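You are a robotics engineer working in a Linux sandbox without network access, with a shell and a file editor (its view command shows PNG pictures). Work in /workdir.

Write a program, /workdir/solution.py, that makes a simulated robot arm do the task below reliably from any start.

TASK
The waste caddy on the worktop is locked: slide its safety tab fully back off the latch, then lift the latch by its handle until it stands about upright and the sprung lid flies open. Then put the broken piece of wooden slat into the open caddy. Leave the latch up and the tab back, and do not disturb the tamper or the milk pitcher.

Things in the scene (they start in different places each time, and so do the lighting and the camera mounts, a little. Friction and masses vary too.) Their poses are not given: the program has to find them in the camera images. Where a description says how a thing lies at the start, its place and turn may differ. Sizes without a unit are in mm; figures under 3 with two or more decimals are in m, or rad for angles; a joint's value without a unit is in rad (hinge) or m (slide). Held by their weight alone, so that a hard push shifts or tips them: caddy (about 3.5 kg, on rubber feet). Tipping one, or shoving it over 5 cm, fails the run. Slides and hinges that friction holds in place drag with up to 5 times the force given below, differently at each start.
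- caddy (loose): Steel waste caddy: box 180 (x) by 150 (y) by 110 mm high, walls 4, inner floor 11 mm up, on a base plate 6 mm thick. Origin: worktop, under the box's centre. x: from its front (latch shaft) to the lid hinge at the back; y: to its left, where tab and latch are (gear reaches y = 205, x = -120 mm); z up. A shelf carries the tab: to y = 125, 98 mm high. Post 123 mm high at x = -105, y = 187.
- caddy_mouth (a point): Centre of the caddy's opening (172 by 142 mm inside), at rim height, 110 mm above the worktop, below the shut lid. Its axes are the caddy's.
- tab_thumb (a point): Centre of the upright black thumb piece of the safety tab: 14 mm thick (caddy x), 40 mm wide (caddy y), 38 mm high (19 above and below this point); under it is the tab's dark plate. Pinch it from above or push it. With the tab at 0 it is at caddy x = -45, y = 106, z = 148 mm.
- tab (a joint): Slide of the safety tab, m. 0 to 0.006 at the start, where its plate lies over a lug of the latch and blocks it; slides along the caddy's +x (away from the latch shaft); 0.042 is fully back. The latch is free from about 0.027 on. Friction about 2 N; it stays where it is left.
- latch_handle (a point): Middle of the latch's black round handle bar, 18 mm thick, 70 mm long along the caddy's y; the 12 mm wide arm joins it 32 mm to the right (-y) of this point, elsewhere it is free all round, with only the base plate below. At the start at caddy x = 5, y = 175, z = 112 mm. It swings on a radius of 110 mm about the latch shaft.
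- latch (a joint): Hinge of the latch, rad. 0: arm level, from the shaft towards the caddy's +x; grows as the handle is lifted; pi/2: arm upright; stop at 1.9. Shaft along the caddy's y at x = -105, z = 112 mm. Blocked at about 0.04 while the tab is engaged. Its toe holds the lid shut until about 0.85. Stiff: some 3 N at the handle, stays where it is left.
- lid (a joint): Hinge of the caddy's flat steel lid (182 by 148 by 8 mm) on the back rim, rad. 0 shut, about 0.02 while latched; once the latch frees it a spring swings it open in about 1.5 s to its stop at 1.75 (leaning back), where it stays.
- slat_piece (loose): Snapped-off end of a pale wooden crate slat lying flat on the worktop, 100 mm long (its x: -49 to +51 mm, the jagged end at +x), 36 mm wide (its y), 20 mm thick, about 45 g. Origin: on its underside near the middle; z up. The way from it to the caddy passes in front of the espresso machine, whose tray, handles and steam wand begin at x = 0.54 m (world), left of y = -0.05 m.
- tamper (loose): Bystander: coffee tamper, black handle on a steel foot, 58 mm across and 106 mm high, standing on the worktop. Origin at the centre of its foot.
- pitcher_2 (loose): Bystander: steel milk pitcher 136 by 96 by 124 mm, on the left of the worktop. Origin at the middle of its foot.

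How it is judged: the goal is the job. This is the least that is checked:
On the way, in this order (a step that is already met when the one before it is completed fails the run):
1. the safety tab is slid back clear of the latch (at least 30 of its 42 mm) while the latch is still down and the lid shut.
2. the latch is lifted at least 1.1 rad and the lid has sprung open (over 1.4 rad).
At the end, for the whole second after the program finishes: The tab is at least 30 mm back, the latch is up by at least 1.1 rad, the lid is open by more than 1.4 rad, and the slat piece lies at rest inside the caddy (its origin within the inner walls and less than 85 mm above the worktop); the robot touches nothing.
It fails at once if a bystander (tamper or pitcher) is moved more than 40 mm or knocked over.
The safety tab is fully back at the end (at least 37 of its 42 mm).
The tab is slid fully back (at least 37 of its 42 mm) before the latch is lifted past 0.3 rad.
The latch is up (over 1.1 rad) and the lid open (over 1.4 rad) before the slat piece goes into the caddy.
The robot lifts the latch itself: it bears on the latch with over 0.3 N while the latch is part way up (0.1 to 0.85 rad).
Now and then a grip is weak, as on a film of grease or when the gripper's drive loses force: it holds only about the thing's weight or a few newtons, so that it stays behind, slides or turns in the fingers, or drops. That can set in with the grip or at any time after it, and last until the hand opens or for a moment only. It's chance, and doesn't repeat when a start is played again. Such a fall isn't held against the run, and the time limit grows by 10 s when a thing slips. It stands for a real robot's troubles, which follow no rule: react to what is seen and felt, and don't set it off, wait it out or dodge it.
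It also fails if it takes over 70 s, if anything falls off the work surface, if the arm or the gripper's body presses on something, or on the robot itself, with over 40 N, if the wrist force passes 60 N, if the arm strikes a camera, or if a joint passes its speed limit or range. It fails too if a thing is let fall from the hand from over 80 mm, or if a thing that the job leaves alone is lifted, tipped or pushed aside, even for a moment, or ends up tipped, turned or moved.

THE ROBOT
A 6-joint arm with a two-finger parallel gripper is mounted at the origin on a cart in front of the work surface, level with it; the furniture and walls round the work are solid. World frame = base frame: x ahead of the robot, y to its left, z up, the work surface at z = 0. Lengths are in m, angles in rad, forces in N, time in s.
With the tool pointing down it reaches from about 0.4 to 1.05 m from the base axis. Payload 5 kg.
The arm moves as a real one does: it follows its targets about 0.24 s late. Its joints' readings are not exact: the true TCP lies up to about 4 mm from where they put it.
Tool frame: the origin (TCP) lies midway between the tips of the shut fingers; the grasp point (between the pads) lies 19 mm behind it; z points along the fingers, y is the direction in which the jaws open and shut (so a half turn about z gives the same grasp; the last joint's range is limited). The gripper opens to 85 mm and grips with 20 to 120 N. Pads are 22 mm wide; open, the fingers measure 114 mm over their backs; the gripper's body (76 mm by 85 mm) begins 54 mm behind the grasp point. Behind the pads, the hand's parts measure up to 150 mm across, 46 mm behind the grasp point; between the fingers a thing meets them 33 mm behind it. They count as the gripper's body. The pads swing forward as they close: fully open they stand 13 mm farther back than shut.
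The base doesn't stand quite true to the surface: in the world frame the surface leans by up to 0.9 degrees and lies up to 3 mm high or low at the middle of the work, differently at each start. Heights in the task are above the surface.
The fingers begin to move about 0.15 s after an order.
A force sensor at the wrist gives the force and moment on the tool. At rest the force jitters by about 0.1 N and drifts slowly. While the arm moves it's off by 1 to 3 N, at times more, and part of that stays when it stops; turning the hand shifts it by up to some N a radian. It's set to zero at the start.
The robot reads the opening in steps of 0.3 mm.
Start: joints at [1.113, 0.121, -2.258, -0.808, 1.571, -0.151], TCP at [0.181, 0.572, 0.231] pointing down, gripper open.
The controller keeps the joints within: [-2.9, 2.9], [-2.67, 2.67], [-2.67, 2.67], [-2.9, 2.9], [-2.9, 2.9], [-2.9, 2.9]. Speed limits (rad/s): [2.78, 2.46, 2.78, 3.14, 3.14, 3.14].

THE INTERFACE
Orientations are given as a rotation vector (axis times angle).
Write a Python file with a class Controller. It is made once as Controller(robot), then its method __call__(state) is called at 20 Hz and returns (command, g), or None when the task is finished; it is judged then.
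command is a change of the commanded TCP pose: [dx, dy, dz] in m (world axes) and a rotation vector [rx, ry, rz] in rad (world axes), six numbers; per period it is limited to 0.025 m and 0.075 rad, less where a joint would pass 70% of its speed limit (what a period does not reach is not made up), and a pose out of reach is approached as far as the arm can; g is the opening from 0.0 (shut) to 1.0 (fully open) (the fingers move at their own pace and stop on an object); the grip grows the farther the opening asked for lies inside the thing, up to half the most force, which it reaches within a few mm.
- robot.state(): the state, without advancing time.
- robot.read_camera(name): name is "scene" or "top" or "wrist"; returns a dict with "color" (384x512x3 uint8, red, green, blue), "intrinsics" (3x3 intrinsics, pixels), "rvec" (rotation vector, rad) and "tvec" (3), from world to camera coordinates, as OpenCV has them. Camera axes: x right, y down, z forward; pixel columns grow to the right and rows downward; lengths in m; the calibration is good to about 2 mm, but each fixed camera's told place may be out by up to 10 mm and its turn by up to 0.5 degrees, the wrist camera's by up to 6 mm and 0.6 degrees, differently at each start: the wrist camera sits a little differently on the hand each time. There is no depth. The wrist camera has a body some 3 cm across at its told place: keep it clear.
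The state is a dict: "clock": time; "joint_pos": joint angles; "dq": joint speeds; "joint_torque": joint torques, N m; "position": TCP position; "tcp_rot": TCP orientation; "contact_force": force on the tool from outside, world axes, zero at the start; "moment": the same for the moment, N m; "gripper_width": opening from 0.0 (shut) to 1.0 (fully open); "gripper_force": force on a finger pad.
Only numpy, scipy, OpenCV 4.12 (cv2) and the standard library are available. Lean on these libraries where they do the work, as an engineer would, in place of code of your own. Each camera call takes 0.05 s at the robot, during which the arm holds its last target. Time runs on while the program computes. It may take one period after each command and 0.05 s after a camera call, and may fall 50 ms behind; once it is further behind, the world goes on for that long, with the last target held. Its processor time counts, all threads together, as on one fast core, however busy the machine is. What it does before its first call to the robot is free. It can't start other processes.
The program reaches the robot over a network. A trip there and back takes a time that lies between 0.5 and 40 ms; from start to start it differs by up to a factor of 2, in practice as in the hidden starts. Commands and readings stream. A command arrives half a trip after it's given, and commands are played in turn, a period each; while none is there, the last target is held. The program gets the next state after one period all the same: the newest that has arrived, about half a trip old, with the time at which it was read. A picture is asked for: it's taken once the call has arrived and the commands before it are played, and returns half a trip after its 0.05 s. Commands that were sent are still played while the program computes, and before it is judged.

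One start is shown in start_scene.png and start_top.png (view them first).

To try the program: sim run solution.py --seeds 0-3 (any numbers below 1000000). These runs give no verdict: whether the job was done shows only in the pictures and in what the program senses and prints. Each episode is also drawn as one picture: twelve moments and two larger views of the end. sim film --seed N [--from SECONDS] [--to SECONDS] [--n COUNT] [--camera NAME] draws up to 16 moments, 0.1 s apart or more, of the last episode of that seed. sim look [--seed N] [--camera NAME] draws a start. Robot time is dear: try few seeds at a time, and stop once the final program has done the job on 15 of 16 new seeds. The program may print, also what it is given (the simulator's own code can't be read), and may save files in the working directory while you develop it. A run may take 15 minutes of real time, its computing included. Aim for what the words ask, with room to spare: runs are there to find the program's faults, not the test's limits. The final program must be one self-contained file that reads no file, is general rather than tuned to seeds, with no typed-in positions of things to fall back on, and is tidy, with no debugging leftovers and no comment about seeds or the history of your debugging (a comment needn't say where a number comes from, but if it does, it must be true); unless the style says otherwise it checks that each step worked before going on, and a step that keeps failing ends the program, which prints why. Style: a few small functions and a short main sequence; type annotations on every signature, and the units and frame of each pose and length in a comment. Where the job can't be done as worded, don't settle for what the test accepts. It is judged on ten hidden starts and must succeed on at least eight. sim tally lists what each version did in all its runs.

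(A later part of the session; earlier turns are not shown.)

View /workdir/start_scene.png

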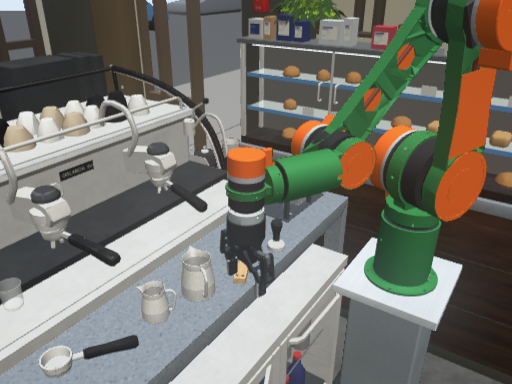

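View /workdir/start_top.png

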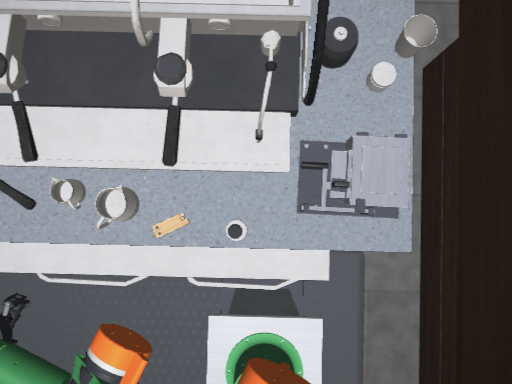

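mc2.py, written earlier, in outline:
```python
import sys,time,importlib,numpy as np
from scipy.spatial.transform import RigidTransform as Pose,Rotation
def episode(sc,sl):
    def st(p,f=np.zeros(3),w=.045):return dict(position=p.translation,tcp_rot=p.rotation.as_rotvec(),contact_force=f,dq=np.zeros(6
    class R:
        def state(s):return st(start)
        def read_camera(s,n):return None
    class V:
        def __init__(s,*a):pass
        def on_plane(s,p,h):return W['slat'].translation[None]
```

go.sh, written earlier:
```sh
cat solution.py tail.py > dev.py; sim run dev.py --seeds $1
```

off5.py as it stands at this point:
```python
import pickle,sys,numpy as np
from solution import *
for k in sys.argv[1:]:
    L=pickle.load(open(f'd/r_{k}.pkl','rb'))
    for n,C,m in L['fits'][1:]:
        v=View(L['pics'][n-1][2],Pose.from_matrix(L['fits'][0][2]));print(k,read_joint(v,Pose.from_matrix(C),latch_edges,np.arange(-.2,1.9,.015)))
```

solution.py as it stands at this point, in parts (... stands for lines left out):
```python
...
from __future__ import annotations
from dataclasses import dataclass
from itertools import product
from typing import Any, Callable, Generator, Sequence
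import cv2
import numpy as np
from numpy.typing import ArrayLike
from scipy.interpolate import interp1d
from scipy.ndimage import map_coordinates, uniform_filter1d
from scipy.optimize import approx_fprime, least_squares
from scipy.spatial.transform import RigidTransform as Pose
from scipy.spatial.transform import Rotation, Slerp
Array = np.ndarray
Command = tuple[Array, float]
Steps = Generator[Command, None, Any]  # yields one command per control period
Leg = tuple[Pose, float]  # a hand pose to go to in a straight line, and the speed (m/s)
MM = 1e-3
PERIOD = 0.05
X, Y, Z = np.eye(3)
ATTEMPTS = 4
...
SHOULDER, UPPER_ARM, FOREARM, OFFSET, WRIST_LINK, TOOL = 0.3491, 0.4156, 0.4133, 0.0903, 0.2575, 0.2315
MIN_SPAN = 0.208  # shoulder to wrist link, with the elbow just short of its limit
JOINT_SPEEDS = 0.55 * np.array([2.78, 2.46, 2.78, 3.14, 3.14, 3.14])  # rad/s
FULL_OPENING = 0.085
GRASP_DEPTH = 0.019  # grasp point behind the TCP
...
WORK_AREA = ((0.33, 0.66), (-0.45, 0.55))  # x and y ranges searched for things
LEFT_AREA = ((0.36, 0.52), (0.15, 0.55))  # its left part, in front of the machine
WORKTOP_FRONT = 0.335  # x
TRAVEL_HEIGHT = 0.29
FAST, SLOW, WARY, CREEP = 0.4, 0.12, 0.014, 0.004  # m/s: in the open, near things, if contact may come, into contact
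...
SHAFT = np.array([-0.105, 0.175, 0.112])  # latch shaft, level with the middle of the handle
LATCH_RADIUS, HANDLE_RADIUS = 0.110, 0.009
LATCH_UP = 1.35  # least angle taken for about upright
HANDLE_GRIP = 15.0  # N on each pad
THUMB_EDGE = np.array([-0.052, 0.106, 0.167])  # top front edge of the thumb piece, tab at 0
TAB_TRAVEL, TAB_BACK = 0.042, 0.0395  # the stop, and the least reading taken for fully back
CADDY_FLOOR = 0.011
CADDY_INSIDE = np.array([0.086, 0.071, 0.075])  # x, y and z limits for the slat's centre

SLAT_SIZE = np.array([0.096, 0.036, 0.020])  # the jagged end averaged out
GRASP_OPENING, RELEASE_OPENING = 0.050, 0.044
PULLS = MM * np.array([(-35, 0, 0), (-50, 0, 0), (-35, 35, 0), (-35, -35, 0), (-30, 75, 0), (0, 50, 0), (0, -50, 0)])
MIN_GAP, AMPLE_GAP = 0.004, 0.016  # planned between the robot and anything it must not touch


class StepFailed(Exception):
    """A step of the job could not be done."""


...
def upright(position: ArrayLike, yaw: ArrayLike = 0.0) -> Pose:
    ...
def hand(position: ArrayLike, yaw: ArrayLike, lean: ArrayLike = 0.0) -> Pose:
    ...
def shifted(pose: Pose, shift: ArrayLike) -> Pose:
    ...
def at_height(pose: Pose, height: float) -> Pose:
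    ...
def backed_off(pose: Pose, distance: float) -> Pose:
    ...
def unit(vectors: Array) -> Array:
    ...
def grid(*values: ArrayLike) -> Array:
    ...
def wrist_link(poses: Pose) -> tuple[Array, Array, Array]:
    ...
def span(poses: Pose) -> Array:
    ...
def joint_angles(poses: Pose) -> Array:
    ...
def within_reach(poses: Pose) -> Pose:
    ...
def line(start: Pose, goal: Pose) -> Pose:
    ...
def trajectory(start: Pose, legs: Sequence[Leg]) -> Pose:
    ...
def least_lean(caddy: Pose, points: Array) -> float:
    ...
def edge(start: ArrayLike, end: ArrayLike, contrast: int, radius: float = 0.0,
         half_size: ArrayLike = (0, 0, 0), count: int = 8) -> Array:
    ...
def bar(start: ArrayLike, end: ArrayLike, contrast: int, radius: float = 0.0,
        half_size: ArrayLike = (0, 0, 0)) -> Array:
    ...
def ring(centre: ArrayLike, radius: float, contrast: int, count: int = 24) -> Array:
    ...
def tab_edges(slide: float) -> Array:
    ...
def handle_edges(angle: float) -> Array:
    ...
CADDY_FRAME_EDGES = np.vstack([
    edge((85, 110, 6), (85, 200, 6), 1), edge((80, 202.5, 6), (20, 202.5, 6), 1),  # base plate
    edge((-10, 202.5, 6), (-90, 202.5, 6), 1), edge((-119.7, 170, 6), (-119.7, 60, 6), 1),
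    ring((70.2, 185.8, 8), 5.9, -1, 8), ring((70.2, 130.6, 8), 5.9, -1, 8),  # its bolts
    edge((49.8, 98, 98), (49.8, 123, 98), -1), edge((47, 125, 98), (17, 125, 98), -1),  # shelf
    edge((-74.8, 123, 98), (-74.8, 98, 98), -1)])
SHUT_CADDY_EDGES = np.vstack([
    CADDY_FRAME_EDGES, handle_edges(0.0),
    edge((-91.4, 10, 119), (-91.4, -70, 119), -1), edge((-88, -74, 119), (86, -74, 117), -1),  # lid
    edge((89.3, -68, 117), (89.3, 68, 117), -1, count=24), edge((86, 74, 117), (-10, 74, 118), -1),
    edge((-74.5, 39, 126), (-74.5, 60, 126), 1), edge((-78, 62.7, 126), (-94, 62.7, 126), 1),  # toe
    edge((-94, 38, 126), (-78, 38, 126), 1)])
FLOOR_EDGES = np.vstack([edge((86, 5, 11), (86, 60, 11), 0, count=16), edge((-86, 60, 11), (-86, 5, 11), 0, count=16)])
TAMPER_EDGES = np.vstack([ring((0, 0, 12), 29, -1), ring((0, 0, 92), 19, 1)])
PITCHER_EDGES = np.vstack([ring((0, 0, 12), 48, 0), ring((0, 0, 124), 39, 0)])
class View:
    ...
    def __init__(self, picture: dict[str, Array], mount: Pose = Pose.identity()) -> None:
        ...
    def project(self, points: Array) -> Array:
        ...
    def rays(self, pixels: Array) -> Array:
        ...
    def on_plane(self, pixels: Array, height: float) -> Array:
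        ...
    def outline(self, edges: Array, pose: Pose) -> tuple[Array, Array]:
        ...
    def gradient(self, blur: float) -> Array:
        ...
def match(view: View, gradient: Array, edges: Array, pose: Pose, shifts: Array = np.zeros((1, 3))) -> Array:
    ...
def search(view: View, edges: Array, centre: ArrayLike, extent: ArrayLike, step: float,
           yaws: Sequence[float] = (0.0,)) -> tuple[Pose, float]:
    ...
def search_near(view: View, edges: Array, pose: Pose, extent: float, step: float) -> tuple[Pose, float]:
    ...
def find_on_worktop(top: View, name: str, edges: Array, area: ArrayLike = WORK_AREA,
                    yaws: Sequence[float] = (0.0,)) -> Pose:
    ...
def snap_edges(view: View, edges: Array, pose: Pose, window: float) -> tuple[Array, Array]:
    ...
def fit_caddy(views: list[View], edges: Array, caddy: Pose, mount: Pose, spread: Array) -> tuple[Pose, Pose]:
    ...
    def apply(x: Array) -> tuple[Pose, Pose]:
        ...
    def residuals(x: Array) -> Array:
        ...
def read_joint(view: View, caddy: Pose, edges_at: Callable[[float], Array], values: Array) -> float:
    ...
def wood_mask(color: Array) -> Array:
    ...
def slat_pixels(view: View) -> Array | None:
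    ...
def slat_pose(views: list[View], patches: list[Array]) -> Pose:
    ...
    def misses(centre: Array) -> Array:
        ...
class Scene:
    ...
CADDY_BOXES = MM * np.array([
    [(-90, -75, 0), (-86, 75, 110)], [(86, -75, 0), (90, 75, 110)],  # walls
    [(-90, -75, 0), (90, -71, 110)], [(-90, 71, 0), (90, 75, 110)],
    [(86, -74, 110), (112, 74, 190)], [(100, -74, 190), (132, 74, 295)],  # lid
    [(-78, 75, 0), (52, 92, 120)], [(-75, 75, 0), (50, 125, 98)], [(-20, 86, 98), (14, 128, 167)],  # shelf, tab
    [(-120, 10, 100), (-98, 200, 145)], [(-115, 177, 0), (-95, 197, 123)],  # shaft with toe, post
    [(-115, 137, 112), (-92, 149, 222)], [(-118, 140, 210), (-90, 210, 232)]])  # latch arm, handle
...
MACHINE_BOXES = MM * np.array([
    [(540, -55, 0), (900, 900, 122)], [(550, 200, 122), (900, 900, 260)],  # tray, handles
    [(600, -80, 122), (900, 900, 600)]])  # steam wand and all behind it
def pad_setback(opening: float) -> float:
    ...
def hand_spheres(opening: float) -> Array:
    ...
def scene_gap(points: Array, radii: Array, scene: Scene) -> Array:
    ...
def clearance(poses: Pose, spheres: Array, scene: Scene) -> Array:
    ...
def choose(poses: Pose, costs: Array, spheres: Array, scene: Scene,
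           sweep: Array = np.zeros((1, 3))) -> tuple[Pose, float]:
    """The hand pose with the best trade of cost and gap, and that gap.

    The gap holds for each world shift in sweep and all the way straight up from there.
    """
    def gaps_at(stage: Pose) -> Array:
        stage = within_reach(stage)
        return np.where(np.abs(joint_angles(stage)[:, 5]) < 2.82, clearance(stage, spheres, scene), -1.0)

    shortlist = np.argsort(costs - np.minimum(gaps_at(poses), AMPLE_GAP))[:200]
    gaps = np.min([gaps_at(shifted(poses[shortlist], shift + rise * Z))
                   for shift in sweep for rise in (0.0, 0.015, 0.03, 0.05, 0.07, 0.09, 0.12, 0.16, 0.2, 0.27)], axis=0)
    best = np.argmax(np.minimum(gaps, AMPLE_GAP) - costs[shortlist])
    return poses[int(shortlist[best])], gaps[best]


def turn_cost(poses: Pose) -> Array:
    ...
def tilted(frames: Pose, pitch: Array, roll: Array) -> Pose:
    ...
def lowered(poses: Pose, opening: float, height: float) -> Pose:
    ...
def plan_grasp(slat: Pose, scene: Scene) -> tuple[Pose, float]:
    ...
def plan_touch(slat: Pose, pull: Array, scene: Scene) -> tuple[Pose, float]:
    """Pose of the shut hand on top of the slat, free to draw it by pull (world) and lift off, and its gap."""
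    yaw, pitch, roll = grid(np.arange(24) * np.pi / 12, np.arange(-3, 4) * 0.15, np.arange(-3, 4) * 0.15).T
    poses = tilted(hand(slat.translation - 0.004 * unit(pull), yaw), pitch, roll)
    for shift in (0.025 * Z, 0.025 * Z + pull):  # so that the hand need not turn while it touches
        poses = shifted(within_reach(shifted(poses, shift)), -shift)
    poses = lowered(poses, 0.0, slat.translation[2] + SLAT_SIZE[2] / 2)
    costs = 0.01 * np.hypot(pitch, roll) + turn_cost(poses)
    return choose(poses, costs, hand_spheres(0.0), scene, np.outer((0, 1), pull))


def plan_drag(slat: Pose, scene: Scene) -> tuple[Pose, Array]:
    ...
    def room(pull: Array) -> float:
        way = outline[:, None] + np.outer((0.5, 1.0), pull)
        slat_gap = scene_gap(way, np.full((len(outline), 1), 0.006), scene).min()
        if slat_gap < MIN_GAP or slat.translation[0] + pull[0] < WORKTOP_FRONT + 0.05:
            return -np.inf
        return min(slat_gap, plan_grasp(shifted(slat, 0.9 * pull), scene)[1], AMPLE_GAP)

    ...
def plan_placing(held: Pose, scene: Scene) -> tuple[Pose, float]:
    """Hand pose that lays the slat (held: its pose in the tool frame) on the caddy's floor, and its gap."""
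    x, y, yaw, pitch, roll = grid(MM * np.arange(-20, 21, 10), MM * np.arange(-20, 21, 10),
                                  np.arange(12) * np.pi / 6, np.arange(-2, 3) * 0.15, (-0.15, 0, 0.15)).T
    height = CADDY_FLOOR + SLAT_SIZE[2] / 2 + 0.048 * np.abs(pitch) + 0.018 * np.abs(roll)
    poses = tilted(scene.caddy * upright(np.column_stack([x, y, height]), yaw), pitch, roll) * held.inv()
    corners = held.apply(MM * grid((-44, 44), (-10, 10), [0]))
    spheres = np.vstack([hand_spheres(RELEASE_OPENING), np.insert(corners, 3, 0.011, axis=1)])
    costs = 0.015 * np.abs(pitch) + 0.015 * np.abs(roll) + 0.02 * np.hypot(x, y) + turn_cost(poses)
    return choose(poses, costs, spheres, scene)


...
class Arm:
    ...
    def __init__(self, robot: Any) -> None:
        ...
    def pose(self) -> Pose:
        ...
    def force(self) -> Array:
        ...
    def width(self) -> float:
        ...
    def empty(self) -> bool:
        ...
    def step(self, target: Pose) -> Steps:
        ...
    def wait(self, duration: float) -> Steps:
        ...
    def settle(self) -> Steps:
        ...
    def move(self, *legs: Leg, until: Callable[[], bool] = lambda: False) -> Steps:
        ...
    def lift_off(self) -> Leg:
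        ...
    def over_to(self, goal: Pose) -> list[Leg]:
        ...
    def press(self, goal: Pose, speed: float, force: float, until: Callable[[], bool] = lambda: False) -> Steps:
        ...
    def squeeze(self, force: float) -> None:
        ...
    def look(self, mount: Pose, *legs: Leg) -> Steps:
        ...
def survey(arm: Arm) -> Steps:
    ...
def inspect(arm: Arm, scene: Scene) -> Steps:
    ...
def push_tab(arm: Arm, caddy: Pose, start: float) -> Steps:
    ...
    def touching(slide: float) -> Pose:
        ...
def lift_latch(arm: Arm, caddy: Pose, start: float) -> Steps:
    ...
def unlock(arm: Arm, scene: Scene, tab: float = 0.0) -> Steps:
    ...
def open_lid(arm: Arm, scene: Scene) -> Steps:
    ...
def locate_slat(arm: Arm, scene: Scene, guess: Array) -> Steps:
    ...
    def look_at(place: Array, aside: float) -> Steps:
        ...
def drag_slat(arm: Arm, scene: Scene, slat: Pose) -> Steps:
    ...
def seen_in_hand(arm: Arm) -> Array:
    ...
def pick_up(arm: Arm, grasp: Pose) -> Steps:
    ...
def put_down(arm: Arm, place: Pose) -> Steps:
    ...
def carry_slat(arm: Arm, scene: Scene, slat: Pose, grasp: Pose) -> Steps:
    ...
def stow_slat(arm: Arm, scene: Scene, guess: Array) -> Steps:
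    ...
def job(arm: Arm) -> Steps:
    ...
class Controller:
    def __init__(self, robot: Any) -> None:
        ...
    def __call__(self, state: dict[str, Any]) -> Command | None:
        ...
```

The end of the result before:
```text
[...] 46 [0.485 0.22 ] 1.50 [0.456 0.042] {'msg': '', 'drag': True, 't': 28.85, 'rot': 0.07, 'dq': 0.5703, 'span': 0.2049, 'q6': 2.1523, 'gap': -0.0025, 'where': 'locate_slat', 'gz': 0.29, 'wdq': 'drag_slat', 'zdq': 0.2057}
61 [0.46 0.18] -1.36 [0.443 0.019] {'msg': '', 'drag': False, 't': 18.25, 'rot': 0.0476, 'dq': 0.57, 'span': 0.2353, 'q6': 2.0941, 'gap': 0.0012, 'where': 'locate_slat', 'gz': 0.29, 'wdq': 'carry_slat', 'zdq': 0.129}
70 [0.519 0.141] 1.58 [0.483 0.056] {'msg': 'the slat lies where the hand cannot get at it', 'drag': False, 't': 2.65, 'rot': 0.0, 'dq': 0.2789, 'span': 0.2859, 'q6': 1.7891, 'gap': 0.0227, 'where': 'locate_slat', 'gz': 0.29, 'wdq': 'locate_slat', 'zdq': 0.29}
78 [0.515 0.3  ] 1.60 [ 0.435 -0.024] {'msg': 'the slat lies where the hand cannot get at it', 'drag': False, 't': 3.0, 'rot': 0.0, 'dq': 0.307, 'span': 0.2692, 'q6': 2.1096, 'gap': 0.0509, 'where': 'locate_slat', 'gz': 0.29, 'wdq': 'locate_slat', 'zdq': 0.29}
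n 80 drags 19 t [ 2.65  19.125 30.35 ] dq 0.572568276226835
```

```bash
cd /workdir && cat > why2.py <<'E'
import sys
args=sys.argv[1:];sys.argv=sys.argv[:1]
from mc2 import *
_pg,_pt,_pp=S.plan_grasp,S.plan_touch,S.plan_placing
def pg(sl,sc):
    t=time.process_time();r=_pg(sl,sc);h=sl.inv()*r[0];print('  grasp',sl.translation,h.translation,h.rotation.as_euler('ZYX'),'gap %.4f  %.2fs'%(r[1],time.process_time()-t));return r
def pt(sl,p,sc):
    t=time.process_time();r=_pt(sl,p,sc);print('  touch',p,r[0].rotation.as_euler('ZYX'),'gap %.4f %.2fs'%(r[1],time.process_time()-t));return r
def pp(h,sc):
    t=time.process_time();r=_pp(h,sc);c=sc.caddy.inv()*r[0];print('  place',sc.caddy.translation,sc.caddy.rotation.as_rotvec()[2],c.translation,c.rotation.as_euler('ZYX'),'gap %.4f %.2fs'%(r[1],time.process_time()-t));return r
S.plan_grasp,S.plan_touch,S.plan_placing=pg,pt,pp
for a in args:
    seed,i=map(int,a.split(':'));sc,sl=list(layouts(seed,i+1))[-1];print(a,sl.translation,sl.rotation.as_rotvec()[2],sc.tamper.translation);print(episode(sc,sl)[0]['msg'])
E
export OMP_NUM_THREADS=1 OPENBLAS_NUM_THREADS=1; python3 why2.py 1:42 4:78 2:18 4:70
```

```text
1:42 [0.502 0.291 0.01 ] 1.8790928169188252 [ 0.37  -0.015  0.   ]
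  grasp [0.502 0.291 0.01 ] [ 0.    -0.    -0.007] [3.142 0.    3.142] gap -0.0130  0.12s
  grasp [0.471 0.291 0.01 ] [ 0.     0.    -0.004] [ 3.142  0.    -2.992] gap 0.0162  0.12s
  grasp [0.457 0.291 0.01 ] [ 0.    -0.    -0.007] [3.142 0.    3.142] gap 0.0150  0.12s
  grasp [0.471 0.259 0.01 ] [ 0.     0.    -0.004] [ 3.142  0.    -2.992] gap 0.0162  0.12s
  touch [-0.035 -0.035  0.   ] [-1.047  0.    -2.692] gap 0.0181 0.27s
  grasp [0.467 0.256 0.01 ] [ 0.     0.    -0.004] [ 3.142 -0.3    3.142] gap 0.0139  0.11s
  place [ 0.506 -0.301  0.   ] 0.20441617641356744 [-0.02   0.01   0.017] [ 2.618 -0.3    3.142] gap 0.0026 0.33s
the hand does not fit into the caddy with the slat
4:78 [0.515 0.3   0.01 ] 1.5975839594637447 [ 0.435 -0.024  0.   ]
  grasp [0.515 0.3   0.01 ] [-0.     0.    -0.004] [-3.142  0.    -2.992] gap -0.0130  0.11s
  grasp [0.484 0.269 0.01 ] [ 0.     0.    -0.004] [ 3.142  0.    -2.992] gap 0.0024  0.11s
the slat lies where the hand cannot get at it
2:18 [0.518 0.09  0.01 ] 1.561245060008482 [0.43 0.05 0.  ]
  grasp [0.518 0.09  0.01 ] [ 0.     0.    -0.004] [-3.142  0.    -2.992] gap -0.0130  0.11s
  grasp [0.487 0.121 0.01 ] [-0.     0.    -0.004] [-3.142  0.    -2.992] gap -0.0002  0.11s
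  grasp [0.491 0.157 0.01 ] [ 0.     0.    -0.004] [-3.142  0.    -2.992] gap -0.0047  0.11s
the slat lies where the hand cannot get at it
4:70 [0.519 0.141 0.01 ] 1.5797277907624543 [0.483 0.056 0.   ]
  grasp [0.519 0.141 0.01 ] [ 0.     0.    -0.004] [ 3.142  0.    -2.992] gap -0.0130  0.11s
  grasp [0.488 0.173 0.01 ] [ 0.     0.    -0.004] [ 3.142  0.    -2.992] gap -0.0015  0.11s
  grasp [0.492 0.209 0.01 ] [ 0.     0.    -0.004] [ 3.142  0.    -2.992] gap -0.0060  0.11s
the slat lies where the hand cannot get at it
```

```bash
cd /workdir && python3 - <<'E'
s=open('solution.py').read()
def rep(a,b):
    global s
    assert s.count(a)==1,a
    s=s.replace(a,b)
rep('''PULLS = MM * np.array([(-35, 0, 0), (-50, 0, 0), (-35, 35, 0), (-35, -35, 0), (-30, 75, 0), (0, 50, 0), (0, -50, 0)])
''','''PULLS = MM * np.array([(-35, 0, 0), (-50, 0, 0), (-45, 40, 0), (-45, -40, 0), (-45, 90, 0),
                       (0, 50, 0), (0, -50, 0)])  # ways to draw the slat out of a tight spot (world)
''')
rep("shifted(slat, 0.9 * pull)","shifted(slat, 0.95 * pull)")
rep("    shortlist = np.argsort(costs - np.minimum(gaps_at(poses), AMPLE_GAP))[:200]\n",
"    rough = np.minimum(gaps_at(poses), gaps_at(shifted(poses, 0.09 * Z)))\n    shortlist = np.argsort(costs - np.minimum(rough, AMPLE_GAP))[:200]\n")
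open('solution.py','w').write(s)
E
export OMP_NUM_THREADS=1 OPENBLAS_NUM_THREADS=1; python3 why2.py 1:42 4:78 2:18 4:70
python3 - <<'E'
import sys,pickle;sys.argv=sys.argv[:1]
from mc2 import *
for k,p,y in(('1d1389',(.5035,.06,.01),1.29),('db5926',(.5032,.208,.01),-1.48),('af9760',(.52,.271,.01),-1.7),('ad8eac',(.514,.208,.01),-1.33),('4de632',(.502,.111,.01),-1.76)):
    c=pickle.load(open(f'd/r_{k}.pkl','rb'))['choose'][0];sc=S.Scene(*[Pose.from_matrix(m) for m in c[:4]]);sl=S.upright(np.array(p),y)
    try:print(k,S.plan_drag(sl,sc)[1],episode(sc,sl)[0])
    except S.StepFailed as e:print(k,e)
E
```

```text
1:42 [0.502 0.291 0.01 ] 1.8790928169188252 [ 0.37  -0.015  0.   ]
  grasp [0.502 0.291 0.01 ] [ 0.    -0.    -0.007] [3.142 0.    3.142] gap -0.0130  0.12s
  grasp [0.469 0.291 0.01 ] [ 0.     0.    -0.004] [ 3.142  0.    -2.992] gap 0.0179  0.12s
  grasp [0.455 0.291 0.01 ] [ 0.    -0.    -0.007] [3.142 0.    3.142] gap 0.0175  0.13s
  grasp [0.459 0.253 0.01 ] [ 0.     0.    -0.006] [ 3.142 -0.15   3.142] gap 0.0172  0.13s
  touch [-0.045 -0.04   0.   ] [-1.047  0.    -2.692] gap 0.0179 0.31s
  grasp [0.457 0.251 0.01 ] [ 0.     0.    -0.007] [3.142 0.    3.142] gap 0.0150  0.12s
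  place [ 0.506 -0.301  0.   ] 0.20441617641356744 [-0.     0.012  0.028] [-1.571  0.3   -3.142] gap 0.0080 0.51s

4:78 [0.515 0.3   0.01 ] 1.5975839594637447 [ 0.435 -0.024  0.   ]
  grasp [0.515 0.3   0.01 ] [-0.     0.    -0.004] [-3.142  0.    -2.992] gap -0.0130  0.11s
  grasp [0.473 0.262 0.01 ] [-0.     0.    -0.004] [ 3.142  0.    -2.992] gap 0.0137  0.12s
  touch [-0.045 -0.04   0.   ] [-0.785 -0.3   -2.842] gap 0.0116 0.31s
  grasp [0.47 0.26 0.01] [ 0.     0.    -0.004] [ 3.142  0.    -2.992] gap 0.0159  0.12s
  place [ 0.487 -0.296  0.   ] -0.01666085070182047 [0.01  0.    0.025] [-2.094  0.15  -2.992] gap 0.0136 0.48s

2:18 [0.518 0.09  0.01 ] 1.561245060008482 [0.43 0.05 0.  ]
  grasp [0.518 0.09  0.01 ] [ 0.     0.    -0.004] [-3.142  0.    -2.992] gap -0.0130  0.11s
  grasp [0.475 0.128 0.01 ] [ 0.     0.    -0.004] [-3.142  0.    -2.992] gap 0.0111  0.11s
  grasp [0.475 0.175 0.01 ] [ 0.     0.    -0.004] [-3.142  0.    -2.992] gap 0.0111  0.12s
  touch [-0.045  0.09   0.   ] [ 0.262 -0.3    2.992] gap 0.0099 0.29s
  grasp [0.473 0.18  0.01 ] [ 0.     0.    -0.004] [-3.142  0.    -2.992] gap 0.0133  0.11s
  place [ 0.561 -0.272  0.   ] 0.170514254156439 [0.01 0.   0.02] [-1.047  0.    -2.842] gap 0.0095 0.48s

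4:70 [0.519 0.141 0.01 ] 1.5797277907624543 [0.483 0.056 0.   ]
  grasp [0.519 0.141 0.01 ] [ 0.     0.    -0.004] [ 3.142  0.    -2.992] gap -0.0130  0.11s
  grasp [0.477 0.179 0.01 ] [ 0.     0.    -0.004] [ 3.142  0.    -2.992] gap 0.0098  0.11s
  grasp [0.477 0.227 0.01 ] [ 0.     0.    -0.004] [ 3.142  0.    -2.992] gap 0.0098  0.11s
  touch [-0.045  0.04   0.   ] [-1.309 -0.3   -2.692] gap 0.0089 0.29s
  grasp [0.474 0.181 0.01 ] [ 0.     0.    -0.004] [ 3.142  0.    -2.992] gap 0.0120  0.11s
  place [ 0.558 -0.312  0.   ] 0.041725654842062754 [0.01  0.    0.025] [-2.094  0.15  -2.992] gap 0.0136 0.46s

1d1389 [-0.045  0.09   0.   ] {'msg': '', 'drag': True, 't': 29.150000000000002, 'rot': np.float64(0.06989642188397671), 'dq': np.float64(0.5723010372820839), 'span': np.float64(0.20472322819952132), 'q6': np.float64(2.616489006439415), 'gap': np.float64(0.0057707817554903465), 'where': 'drag_slat', 'gz': np.float64(0.02308933614709738), 'wdq': 'carry_slat', 'zdq': np.float64(0.13219259080883436)}
db5926 [-0.035  0.     0.   ] {'msg': '', 'drag': True, 't': 29.950000000000003, 'rot': np.float64(0.06997732561458464), 'dq': np.float64(0.5721095469109505), 'span': np.float64(0.20478272484009066), 'q6': np.float64(2.023884195104392), 'gap': np.float64(0.017300391936203086), 'where': 'drag_slat', 'gz': np.float64(0.023489274289836496), 'wdq': 'carry_slat', 'zdq': np.float64(0.19748456203401876)}
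af9760 [-0.05  0.    0.  ] {'msg': '', 'drag': True, 't': 30.450000000000003, 'rot': np.float64(0.06994949482228767), 'dq': np.float64(0.5682171969227483), 'span': np.float64(0.21234633423871344), 'q6': np.float64(2.1030407220470657), 'gap': np.float64(0.007317690239031067), 'where': 'drag_slat', 'gz': np.float64(0.11184949120582252), 'wdq': 'carry_slat', 'zdq': np.float64(0.13745425445413473)}
ad8eac [-0.05  0.    0.  ] {'msg': '', 'drag': True, 't': 29.8, 'rot': np.float64(0.05235192460420536), 'dq': np.float64(0.563936762659911), 'span': np.float64(0.2048197548619044), 'q6': np.float64(1.8834982501927846), 'gap': np.float64(0.009485327310564784), 'where': 'carry_slat', 'gz': np.float64(0.032369916807560926), 'wdq': 'drag_slat', 'zdq': np.float64(0.2198966424355593)}
4de632 [-0.035  0.     0.   ] {'msg': '', 'drag': True, 't': 29.55, 'rot': np.float64(0.06998923243082862), 'dq': np.float64(0.5711726759515067), 'span': np.float64(0.20469017684762578), 'q6': np.float64(1.8247132690541379), 'gap': np.float64(0.016432360261108513), 'where': 'drag_slat', 'gz': np.float64(0.02813063298592449), 'wdq': 'drag_slat', 'zdq': np.float64(0.21234739104326042)}
```

```bash
cd /workdir && cat > mc3.py <<'E'
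import sys;a=sys.argv[1:];sys.argv=sys.argv[:1]
from mc2 import *
import importlib
R_={}
for name in('v_3000','solution'):
  S=importlib.import_module(name);out=[]
  for x,y,yaw in S.grid((.46,.5,.57),(-.32,-.255),(-.22,0,.22)):
    C=S.upright((x,y,0),yaw);start=S.hand((.181,.572,.231),0.)
    L=__import__('pickle').load(open('d/r_db5926.pkl','rb')) if not R_.get('s') else None
    if L:R_['s']=L['log'][0][0]
    def st(p):return dict(position=p.translation,tcp_rot=p.rotation.as_rotvec(),contact_force=np.zeros(3),dq=np.zeros(6),gripper_width=.3,gripper_force=15)
    class R:
        def state(s):return R_['s']
    arm=S.Arm(R())
    def go():
        for pose in (S.hand((-0.04, 0.09, 0.29), 0.5), S.hand((-0.01, 0.12, 0.29), -np.pi / 2),S.hand((0.0, 0.12, 0.24), -np.pi / 2, 0.35)):yield from arm.move((C*pose,S.FAST))
        for f in(S.push_tab,S.lift_latch):
            yield from f(arm,C,0.)
            yield from arm.move((S.backed_off(arm.target,.06),S.FAST),(C*S.hand((-0.02,0.14,0.30),-np.pi/2),S.FAST))
    T=[];K=[]
    for c,o in go():arm.state=st(arm.target);T.append(arm.target.as_matrix());K.append(c)
    P=Pose.from_matrix(np.array(T));q=S.joint_angles(P);K=np.array(K)
    out.append([len(T)*.05,np.linalg.norm(K[:,3:],axis=1).max(),np.linalg.norm(K[:,:3],axis=1).max(),(abs(np.diff(q,axis=0))/.05/LIM).max(),S.span(P).min(),abs(q[:,3]).max(),abs(q[:,5]).max()])
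  print(name,np.min(out,0),np.max(out,0))
E
export OMP_NUM_THREADS=1 OPENBLAS_NUM_THREADS=1; python3 mc3.py
for i in 1 2 3 4; do python3 mc2.py 1$i 80 > mc$i.txt 2>&1 & done; wait; tail -n 30 mc[1-4].txt | grep -v "'gz': 0.29, .*" ; grep -h "hand" mc[1-4].txt | cut -c1-130
```

```text
v_3000 [20.25   0.07   0.02   0.462  0.208  0.837  1.156] [20.7    0.07   0.02   0.521  0.209  1.283  1.506]
solution [20.25   0.07   0.02   0.462  0.205  0.837  1.156] [20.7    0.07   0.02   0.521  0.209  1.283  1.506]
==> mc1.txt <==
58 [0.488 0.059] 1.38 [0.378 0.019] {'msg': '', 'drag': False, 't': 18.1, 'rot': 0.0392, 'dq': 0.552, 'span': 0.2047, 'q6': 1.7644, 'gap': 0.0026, 'where': 'carry_slat', 'gz': 0.0666, 'wdq': 'carry_slat', 'zdq': 0.1466}
n 80 drags 19 t [17.95  19.025 30.8  ] dq 0.5726728934516803

==> mc2.txt <==
n 80 drags 18 t [ 2.45  19.175 31.4  ] dq 0.5726142689229545

==> mc3.txt <==
n 80 drags 19 t [ 2.5   19.075 31.3  ] dq 0.5726049426617315

==> mc4.txt <==
n 80 drags 24 t [17.8 19.2 31.3] dq 0.5724801233262624
22 [0.51 0.07] 1.25 [0.419 0.08 ] {'msg': 'the slat lies where the hand cannot get at it', 'drag': False, 't': 2.45, 'rot': 0.0, '
32 [0.482 0.213] 2.22 [0.386 0.014] {'msg': 'the hand does not fit into the caddy with the slat', 'drag': False, 't': 2.85, 'rot':
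53 [0.499 0.073] 1.11 [0.407 0.063] {'msg': 'the slat lies where the hand cannot get at it', 'drag': False, 't': 2.5, 'rot': 0.0,
```

```bash
cd /workdir && export OMP_NUM_THREADS=1 OPENBLAS_NUM_THREADS=1; grep -l "^32 " mc[1-4].txt; grep -l "^22 " mc[1-4].txt;grep -l "^53 " mc[1-4].txt; python3 why2.py 12:32 13:32 12:22 13:53
```

```text
mc1.txt
mc2.txt
mc2.txt
mc3.txt
12:32 [0.482 0.213 0.01 ] 2.2202461746388655 [0.386 0.014 0.   ]
  grasp [0.482 0.213 0.01 ] [ 0.     0.    -0.004] [ 3.142 -0.3    3.142] gap 0.0150  0.13s
  place [ 0.494 -0.313  0.   ] 0.1894660866871695 [-0.02   0.01   0.017] [ 2.618 -0.3    3.142] gap 0.0026 0.51s
the hand does not fit into the caddy with the slat
13:32 [0.491 0.265 0.01 ] 2.2189102561195897 [0.371 0.084 0.   ]
  grasp [0.491 0.265 0.01 ] [ 0.012  0.    -0.002] [ 3.142 -0.15  -2.992] gap 0.0170  0.11s
  place [ 0.474 -0.259  0.   ] -0.08085424127261784 [0.014 0.011 0.028] [-1.047  0.    -2.992] gap 0.0173 0.48s

12:22 [0.51 0.07 0.01] 1.2495398564030886 [0.419 0.08  0.   ]
  grasp [0.51 0.07 0.01] [ 0.     0.    -0.007] [3.142 0.    3.142] gap -0.0136  0.12s
  grasp [0.467 0.032 0.01 ] [-0.012  0.    -0.006] [-3.142  0.15  -3.142] gap 0.0138  0.12s
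  touch [-0.045 -0.04   0.   ] [-0.    -0.136 -3.14 ] gap -0.0022 0.30s
the slat lies where the hand cannot get at it
13:53 [0.499 0.073 0.01 ] 1.114615507156077 [0.407 0.063 0.   ]
  grasp [0.499 0.073 0.01 ] [ 0.     0.    -0.002] [ 3.142  0.15  -2.992] gap -0.0032  0.11s
the slat lies where the hand cannot get at it
```

```bash
cd /workdir && export OMP_NUM_THREADS=1 OPENBLAS_NUM_THREADS=1; sed -i 's|np.arange(12) \* np.pi / 6, np.arange(-2, 3) \* 0.15, (-0.15, 0, 0.15)).T|np.arange(12) * np.pi / 6, np.arange(-3, 4) * 0.15, (-0.15, 0, 0.15)).T|' solution.py; python3 why2.py 12:32 1:42 13:32; sh go.sh 3010,3015
```

```text
12:32 [0.482 0.213 0.01 ] 2.2202461746388655 [0.386 0.014 0.   ]
  grasp [0.482 0.213 0.01 ] [ 0.     0.    -0.004] [ 3.142 -0.3    3.142] gap 0.0150  0.12s
  place [ 0.494 -0.313  0.   ] 0.1894660866871695 [-0.02   0.002  0.042] [-2.05   0.153  3.005] gap 0.0156 0.67s

1:42 [0.502 0.291 0.01 ] 1.8790928169188252 [ 0.37  -0.015  0.   ]
  grasp [0.502 0.291 0.01 ] [ 0.    -0.    -0.007] [3.142 0.    3.142] gap -0.0130  0.11s
  grasp [0.469 0.291 0.01 ] [ 0.     0.    -0.004] [ 3.142  0.    -2.992] gap 0.0179  0.11s
  grasp [0.455 0.291 0.01 ] [ 0.    -0.    -0.007] [3.142 0.    3.142] gap 0.0175  0.11s
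  grasp [0.459 0.253 0.01 ] [ 0.     0.    -0.006] [ 3.142 -0.15   3.142] gap 0.0172  0.10s
  touch [-0.045 -0.04   0.   ] [-1.047  0.    -2.692] gap 0.0179 0.28s
  grasp [0.457 0.251 0.01 ] [ 0.     0.    -0.007] [3.142 0.    3.142] gap 0.0150  0.10s
  place [ 0.506 -0.301  0.   ] 0.20441617641356744 [-0.     0.012  0.028] [-1.571  0.3   -3.142] gap 0.0080 0.59s

13:32 [0.491 0.265 0.01 ] 2.2189102561195897 [0.371 0.084 0.   ]
  grasp [0.491 0.265 0.01 ] [ 0.012  0.    -0.002] [ 3.142 -0.15  -2.992] gap 0.0170  0.11s
  place [ 0.474 -0.259  0.   ] -0.08085424127261784 [0.014 0.011 0.028] [-1.047  0.    -2.992] gap 0.0173 0.64s

seed 3010: ran (59.93 s, 3.42 s of it while the program computed)
  peaks (forces smoothed over 0.04 s; joint_speed as a share of its limit): {'wrist_N': 16.36, 'joint_speed': 0.57}
  printed:
    0.0 survey
      fit [ 521.6198 -299.0818    2.3235] [-0.0125  0.0079 -0.0757] [ 2.8412 -1.0712  2.7957] [ 0.0012  0.0009 -0.0047] [0.83, 0.73, 0.71]
    8.0 unlock/push_tab
    14.2 unlock/inspect
      fit [ 521.5954 -299.0929    2.2684] [-0.0124  0.0078 -0.0757] [0.8]
    tab at 42.0 mm, latch at 0.01 rad, lid not open
    15.5 open_lid/lift_latch
    22.9 open_lid/inspect
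      fit [ 521.7212 -299.1095    2.2001] [-0.0123  0.0076 -0.0751] [0.85]
    tab at 42.0 mm, latch at 1.56 rad, lid open
    24.2 stow_slat/locate_slat
      slat [503.2021 207.9137   6.7011] -1.48
      choose [ 0.5032  0.2079 -0.0006] [-1.4802  0.      3.1416] gap -13.0
      choose [0.47   0.2079 0.0032] [-1.4802  0.     -2.9916] gap 16.2
      choose [ 0.4557  0.2079 -0.0006] [-1.4802  0.      3.1416] gap 15.1
      choose [ 0.4605  0.2459 -0.0006] [-1.4802  0.      3.1416] gap 10.3
      choose [ 0.4605  0.1699 -0.0006] [-1.4802  0.      3.1416] gap 10.3
      choose [ 0.5032  0.2554 -0.0006] [-1.4802  0.      3.1416] gap -13.0
      choose [ 0.5032  0.1604 -0.0006] [-1.4802  0.      3.1416] gap -13.0
      choose [0.5072 0.2079 0.0204] [-0.5236 -0.15   -2.8416] gap 17.3
    27.5 stow_slat/drag_slat
    36.5 stow_slat/locate_slat
      slat [468.8766 207.4725   4.8058] -1.51
      choose [0.4689 0.2075 0.0013] [-1.5092  0.     -2.9916] gap 17.3
      choose [ 0.5318 -0.2997  0.0196] [-1.1223 -0.0073 -3.0041] gap 15.8
    40.1 stow_slat/carry_slat
      inhand [258.64   258.0028]
      inhand [258.6969 258.5352]
    55.5 stow_slat/locate_slat
      slat [ 531.1848 -300.2804   22.6303] -1.11
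    done: the slat lies in the open caddy
    58.6 
    log db5926
seed 3015: ran (70.93 s, 4.33 s of it while the program computed)
  peaks (forces smoothed over 0.04 s; joint_speed as a share of its limit): {'wrist_N': 20.31, 'joint_speed': 0.56}
  printed:
    0.0 survey
      fit [ 499.4748 -274.026    -3.8769] [ 0.0048  0.0018 -0.004 ] [-2.6738 -3.4918  3.3657] [ 0.0035  0.0018 -0.0074] [0.82, 0.71, 0.69]
    8.1 unlock/push_tab
    14.4 unlock/inspect
      fit [ 499.3507 -273.978    -3.9324] [ 0.0048  0.0019 -0.004 ] [0.77]
    tab at 42.5 mm, latch at 0.01 rad, lid not open
    15.8 open_lid/lift_latch
    23.1 open_lid/inspect
      fit [ 499.1562 -273.9814   -3.9167] [ 0.0048  0.0019 -0.0032] [0.82]
    tab at 42.5 mm, latch at 1.57 rad, lid open
    24.4 stow_slat/locate_slat
      slat [503.4526  59.9586  10.5253] 1.29
      choose [0.5035 0.06   0.0032] [-1.8537  0.     -3.1416] gap -13.0
      choose [0.4669 0.0484 0.0066] [-1.8537  0.3    -3.1416] gap 4.2
      choose [0.4627 0.083  0.0049] [-1.8537 -0.15    3.1416] gap 2.6
      choose [0.4607 0.022  0.0049] [ 1.2879 -0.15    3.1416] gap 13.8
      choose [0.4607 0.1455 0.0049] [-1.8537  0.15    3.1416] gap 15.3
      choose [0.5064 0.0626 0.023 ] [-0.0002 -0.1287  2.9933] gap 3.1
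      choose [0.5052 0.0564 0.0242] [-2.3562  0.15   -2.8416] gap 17.0
    27.2 stow_slat/drag_slat
    39.0 stow_slat/locate_slat
      slat [460.2722 148.3048  11.0303] 1.13
      choose [0.4603 0.1483 0.0038] [-2.0089  0.     -3.1416] gap 13.9
      choose [ 0.4997 -0.2731  0.0171] [-2.0982  0.1532  3.1375] gap 13.3
    42.5 stow_slat/carry_slat
      inhand [274.3767 263.8499]
    the slat slipped from the fingers
    49.6 stow_slat/locate_slat
      slat [458.9818 149.0149   9.7337] 1.13
      choose [0.459  0.149  0.0025] [-2.0157  0.     -3.1416] gap 15.3
      choose [ 0.4997 -0.2731  0.0171] [-2.0982  0.1532  3.1375] gap 13.3
    52.8 stow_slat/carry_slat
      inhand [274.4422 265.1426]
      inhand [274.3809 265.1484]
    66.5 stow_slat/locate_slat
    log 1d1389
      slat [ 498.3142 -273.271    17.9036] 1.09
    done: the slat lies in the open caddy
    69.6 
    log 1d1389
seed 3010 drawn, picture: /workdir/pics/film_78_3010.png
seed 3015 drawn, picture: /workdir/pics/film_78_3015.png
2 run
```

```bash
cd /workdir && python3 - <<'E'
import pickle,numpy as np
from solution import *
for k in('db5926','1d1389'):
    L=pickle.load(open(f'd/r_{k}.pkl','rb'))['log'];e=[]
    for a,b in zip(L,L[1:]):
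        if not np.array_equal(a[3],b[3]):e.append((np.linalg.norm(b[0]['position']-a[1][:3,3])*1e3,np.degrees((Rotation.from_rotvec(b[0]['tcp_rot'])*Rotation.from_matrix(a[1][:3,:3]).inv()).magnitude())))
    print(k,np.round(np.array(e).T,1))
E
sim film --seed 3015 --from 0 --to 70 --n 12 --camera top; sim film --seed 3015 --from 31 --to 39 --n 12 --camera wrist; awk 'length>120' solution.py
```

```text
db5926 [[0.9 0.7 2.3 2.8 2.9 2.8 1.4 1.5 1.5 2.7 0.4 1.5 3.  1.7 1.3 1.4]
 [0.1 0.1 0.2 0.2 0.3 0.2 0.1 0.1 0.1 0.2 0.1 0.1 0.2 0.1 0.1 0.1]]
1d1389 [[1.  0.7 0.8 2.9 2.8 2.7 1.2 1.2 1.3 2.9 0.9 1.4 3.1 0.5 1.5 3.  2.  2.
  1.1]
 [0.1 0.1 0.1 0.2 0.3 0.2 0.1 0.1 0.1 0.1 0.1 0.1 0.2 0.1 0.1 0.1 0.1 0.2
  0.1]]
picture: /workdir/pics/part_5_3015.png
picture: /workdir/pics/part_6_3015.png
```

View /workdir/pics/part_5_3015.png

View /workdir/pics/part_6_3015.png

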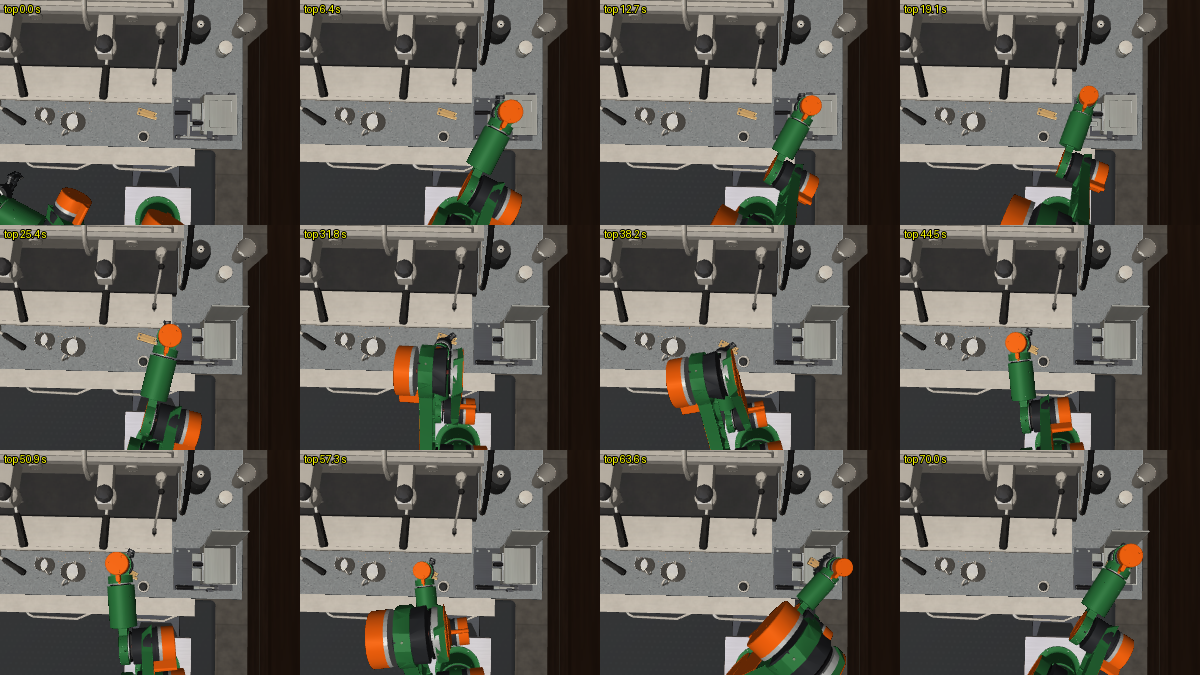

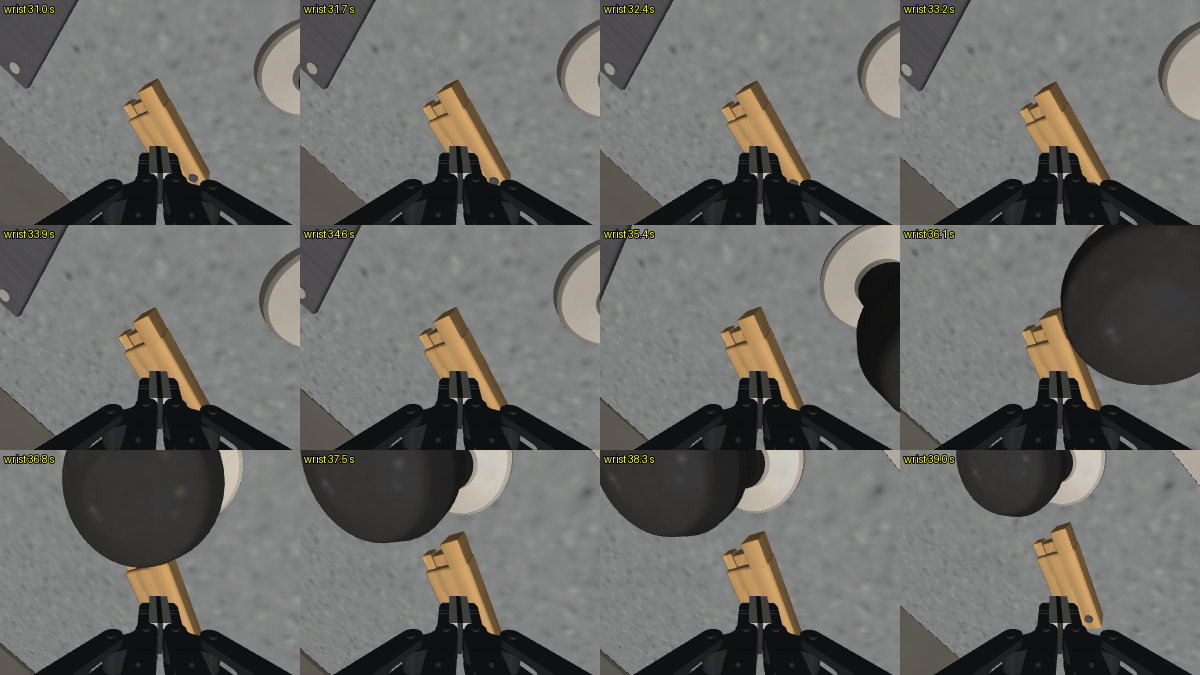

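```bash
cd /workdir && python3 - <<'E'
s=open('solution.py').read()
def rep(a,b):
    global s
    assert s.count(a)==1,a
    s=s.replace(a,b)
rep("scene, np.outer((0, 1), pull))","scene, np.outer(np.linspace(0, 1, 5), pull))")
rep("np.outer((0.5, 1.0), pull)","np.outer((0.4, 0.7, 1.0), pull)")
open('solution.py','w').write(s)
E
export OMP_NUM_THREADS=1 OPENBLAS_NUM_THREADS=1
python3 - <<'E'
import sys,pickle;sys.argv=sys.argv[:1]
from mc2 import *
for k,p,y in(('1d1389',(.5035,.06,.01),1.29),('db5926',(.5032,.208,.01),-1.48),('af9760',(.52,.271,.01),-1.7),('ad8eac',(.514,.208,.01),-1.33),('4de632',(.502,.111,.01),-1.76)):
    c=pickle.load(open(f'd/r_{k}.pkl','rb'))['choose'][0];sc=S.Scene(*[Pose.from_matrix(m) for m in c[:4]]);sl=S.upright(np.array(p),y)
    try:t=time.process_time();pl=S.plan_drag(sl,sc)[1];t=time.process_time()-t;r=episode(sc,sl)[0];print(k,pl,'%.1fs'%t,r['msg'],r['gap'],r['where'])
    except S.StepFailed as e:print(k,e)
E
for i in 1 2 3 4; do python3 mc2.py 2$i 80 > mc$i.txt 2>&1 & done; wait; tail -n 30 mc[1-4].txt | grep -v "'gz': 0.29, .*" ; grep -h "hand" mc[1-4].txt | cut -c1-130; sed -n '/^def plan_touch/,/^def plan_placing/p;/^def drag_slat/,/^def seen/p' solution.py
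```

```text
1d1389 [-0.045  0.09   0.   ] 1.6s  0.013618558191028043 carry_slat
db5926 [-0.035  0.     0.   ] 1.2s  0.0173003919362033 drag_slat
af9760 [-0.05  0.    0.  ] 0.8s  0.007317690239031067 drag_slat
ad8eac [-0.05  0.    0.  ] 1.0s  0.013305587494847792 drag_slat
4de632 [-0.035  0.     0.   ] 1.2s  0.016432360261108513 drag_slat
==> mc1.txt <==
n 80 drags 19 t [17.9  19.25 32.2 ] dq 0.5724800672458916

==> mc2.txt <==
n 80 drags 27 t [18.  19.6 30.8] dq 0.5726066515441293

==> mc3.txt <==
40 [0.493 0.058] 1.49 [0.394 0.087] {'msg': '', 'drag': True, 't': 32.4, 'rot': 0.07, 'dq': 0.5685, 'span': 0.2047, 'q6': 2.9365, 'gap': 0.0063, 'where': 'drag_slat', 'gz': 0.0208, 'wdq': 'drag_slat', 'zdq': 0.1772}
n 80 drags 28 t [18.05 19.7  32.4 ] dq 0.5725707664980564

==> mc4.txt <==
n 80 drags 22 t [18.15 19.15 30.8 ] dq 0.5724735704400089
def plan_touch(slat: Pose, pull: Array, scene: Scene) -> tuple[Pose, float]:
    """Pose of the shut hand on top of the slat, free to draw it by pull (world) and lift off, and its gap."""
    yaw, pitch, roll = grid(np.arange(24) * np.pi / 12, np.arange(-3, 4) * 0.15, np.arange(-3, 4) * 0.15).T
    poses = tilted(hand(slat.translation - 0.004 * unit(pull), yaw), pitch, roll)
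    for shift in (0.025 * Z, 0.025 * Z + pull):  # so that the hand need not turn while it touches
        poses = shifted(within_reach(shifted(poses, shift)), -shift)
    poses = lowered(poses, 0.0, slat.translation[2] + SLAT_SIZE[2] / 2)
    costs = 0.01 * np.hypot(pitch, roll) + turn_cost(poses)
    return choose(poses, costs, hand_spheres(0.0), scene, np.outer(np.linspace(0, 1, 5), pull))


def plan_drag(slat: Pose, scene: Scene) -> tuple[Pose, Array]:
    """Hand pose on the slat, and the world shift that draws it to where there is most room to grip it."""
    outline = slat.apply(grid(np.linspace(-0.05, 0.05, 7), (-0.018, 0.018), [0]))

    def room(pull: Array) -> float:
        way = outline[:, None] + np.outer((0.4, 0.7, 1.0), pull)
        slat_gap = scene_gap(way, np.full((len(outline), 1), 0.006), scene).min()
        if slat_gap < MIN_GAP or slat.translation[0] + pull[0] < WORKTOP_FRONT + 0.05:
            return -np.inf
        return min(slat_gap, plan_grasp(shifted(slat, 0.95 * pull), scene)[1], AMPLE_GAP)

    rooms = np.array([room(pull) for pull in PULLS])
    for best in np.argsort(-rooms, kind="stable")[:np.count_nonzero(rooms > MIN_GAP)]:
        pose, gap = plan_touch(slat, PULLS[best], scene)
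        if gap > MIN_GAP:
            return pose, PULLS[best]
    raise StepFailed("the slat lies where the hand cannot get at it")


def plan_placing(held: Pose, scene: Scene) -> tuple[Pose, float]:
def drag_slat(arm: Arm, scene: Scene, slat: Pose) -> Steps:
    """Press the shut fingertips on the slat and draw it to where there is room to grip it."""
    pose, pull = plan_drag(slat, scene)
    arm.opening = 0.0
    yield from arm.move(*arm.over_to(shifted(pose, 0.08 * Z)), (shifted(pose, 0.004 * Z), SLOW))
    yield from arm.settle()
    if (yield from arm.move((shifted(pose, -0.008 * Z), CREEP), until=lambda: arm.force[2] > 1.5)):
        for share in np.diff(np.sin(np.linspace(0, np.pi / 2, 20 + int(np.linalg.norm(pull) / 0.0016))) ** 2):
            lift = 0.01 * MM * (arm.force[2] - 12)
            yield from arm.step(shifted(arm.target, share * pull + lift * Z))
    yield from arm.move(arm.lift_off(), (shifted(arm.target, 0.03 * Z), SLOW))
    arm.opening = GRASP_OPENING


def seen_in_hand(arm: Arm) -> Array:
```

```bash
cd /workdir && sed -i 's/\[:, 5\]) < 2.82/[:, 5]) < 2.75/' solution.py; export OMP_NUM_THREADS=1 OPENBLAS_NUM_THREADS=1
for i in 1 2 3 4; do python3 mc2.py 2$i 80 > mc$i.txt 2>&1 & done; wait; tail -n 30 mc[1-4].txt | grep -v "'gz': 0.29, .*" ; grep -h "hand" mc[1-4].txt | cut -c1-130; md5sum solution.py; sim run solution.py --seeds 4000-4007 > h1.txt 2>&1; grep -v printed: h1.txt | sed 's/(forces.*limit)//'
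```

```text
==> mc1.txt <==
n 80 drags 19 t [17.9  19.25 32.2 ] dq 0.5724800672458916

==> mc2.txt <==
n 80 drags 27 t [18.  19.7 30.8] dq 0.5726066515441293

==> mc3.txt <==
n 80 drags 28 t [18.05 19.9  30.75] dq 0.5725707664980564

==> mc4.txt <==
n 80 drags 22 t [18.15 19.15 31.2 ] dq 0.5724735704400089
10c4409df9c5e69e4260ad648eff20fa  solution.py
seed 4000: ran (46.87 s, 2.24 s of it while the program computed)
  peaks : {'wrist_N': 20.32, 'joint_speed': 0.56}
    tab at 42.0 mm, latch at 0.01 rad, lid not open
    tab at 42.0 mm, latch at 1.59 rad, lid open
    done: the slat lies in the open caddy
seed 4001: ran (47.45 s, 2.31 s of it while the program computed)
  peaks : {'wrist_N': 15.72, 'joint_speed': 0.54}
    tab at 42.0 mm, latch at 0.00 rad, lid not open
    tab at 42.0 mm, latch at 1.57 rad, lid open
    done: the slat lies in the open caddy
seed 4002: ran (48.78 s, 2.3 s of it while the program computed)
  peaks : {'wrist_N': 17.15, 'joint_speed': 0.56}
    tab at 42.0 mm, latch at 0.01 rad, lid not open
    tab at 42.0 mm, latch at 1.57 rad, lid open
    done: the slat lies in the open caddy
seed 4003: ran (47.3 s, 2.31 s of it while the program computed)
  peaks : {'wrist_N': 20.11, 'joint_speed': 0.55}
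    tab at 42.0 mm, latch at 0.01 rad, lid not open
    tab at 42.0 mm, latch at 1.59 rad, lid open
    done: the slat lies in the open caddy
seed 4004: ran (56.7 s, 3.23 s of it while the program computed)
  peaks : {'wrist_N': 17.99, 'joint_speed': 0.55}
    tab at 42.5 mm, latch at 0.01 rad, lid not open
    tab at 42.5 mm, latch at 1.57 rad, lid open
    the slat slipped from the fingers
    done: the slat lies in the open caddy
seed 4005: ran (59.88 s, 3.73 s of it while the program computed)
  peaks : {'wrist_N': 17.07, 'joint_speed': 0.57}
    tab at 42.0 mm, latch at 0.01 rad, lid not open
    tab at 42.0 mm, latch at 1.56 rad, lid open
    done: the slat lies in the open caddy
seed 4006: ran (44.31 s, 2.38 s of it while the program computed)
  peaks : {'wrist_N': 15.97, 'joint_speed': 0.56}
    tab at 42.5 mm, latch at 0.00 rad, lid not open
    tab at 42.5 mm, latch at 1.57 rad, lid open
    done: the slat lies in the open caddy
seed 4007: ran (45.94 s, 2.37 s of it while the program computed)
  peaks : {'wrist_N': 21.76, 'joint_speed': 0.55}
    tab at 42.5 mm, latch at 0.01 rad, lid not open
    tab at 42.5 mm, latch at 1.56 rad, lid open
    done: the slat lies in the open caddy
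seed 4000 drawn, picture: /workdir/pics/film_86_4000.png
seed 4001 drawn, picture: /workdir/pics/film_86_4001.png
seed 4002 drawn, picture: /workdir/pics/film_86_4002.png
seed 4003 drawn, picture: /workdir/pics/film_86_4003.png
seed 4004 drawn, picture: /workdir/pics/film_86_4004.png
seed 4005 drawn, picture: /workdir/pics/film_86_4005.png
seed 4006 drawn, picture: /workdir/pics/film_86_4006.png
seed 4007 drawn, picture: /workdir/pics/film_86_4007.png
8 run
```

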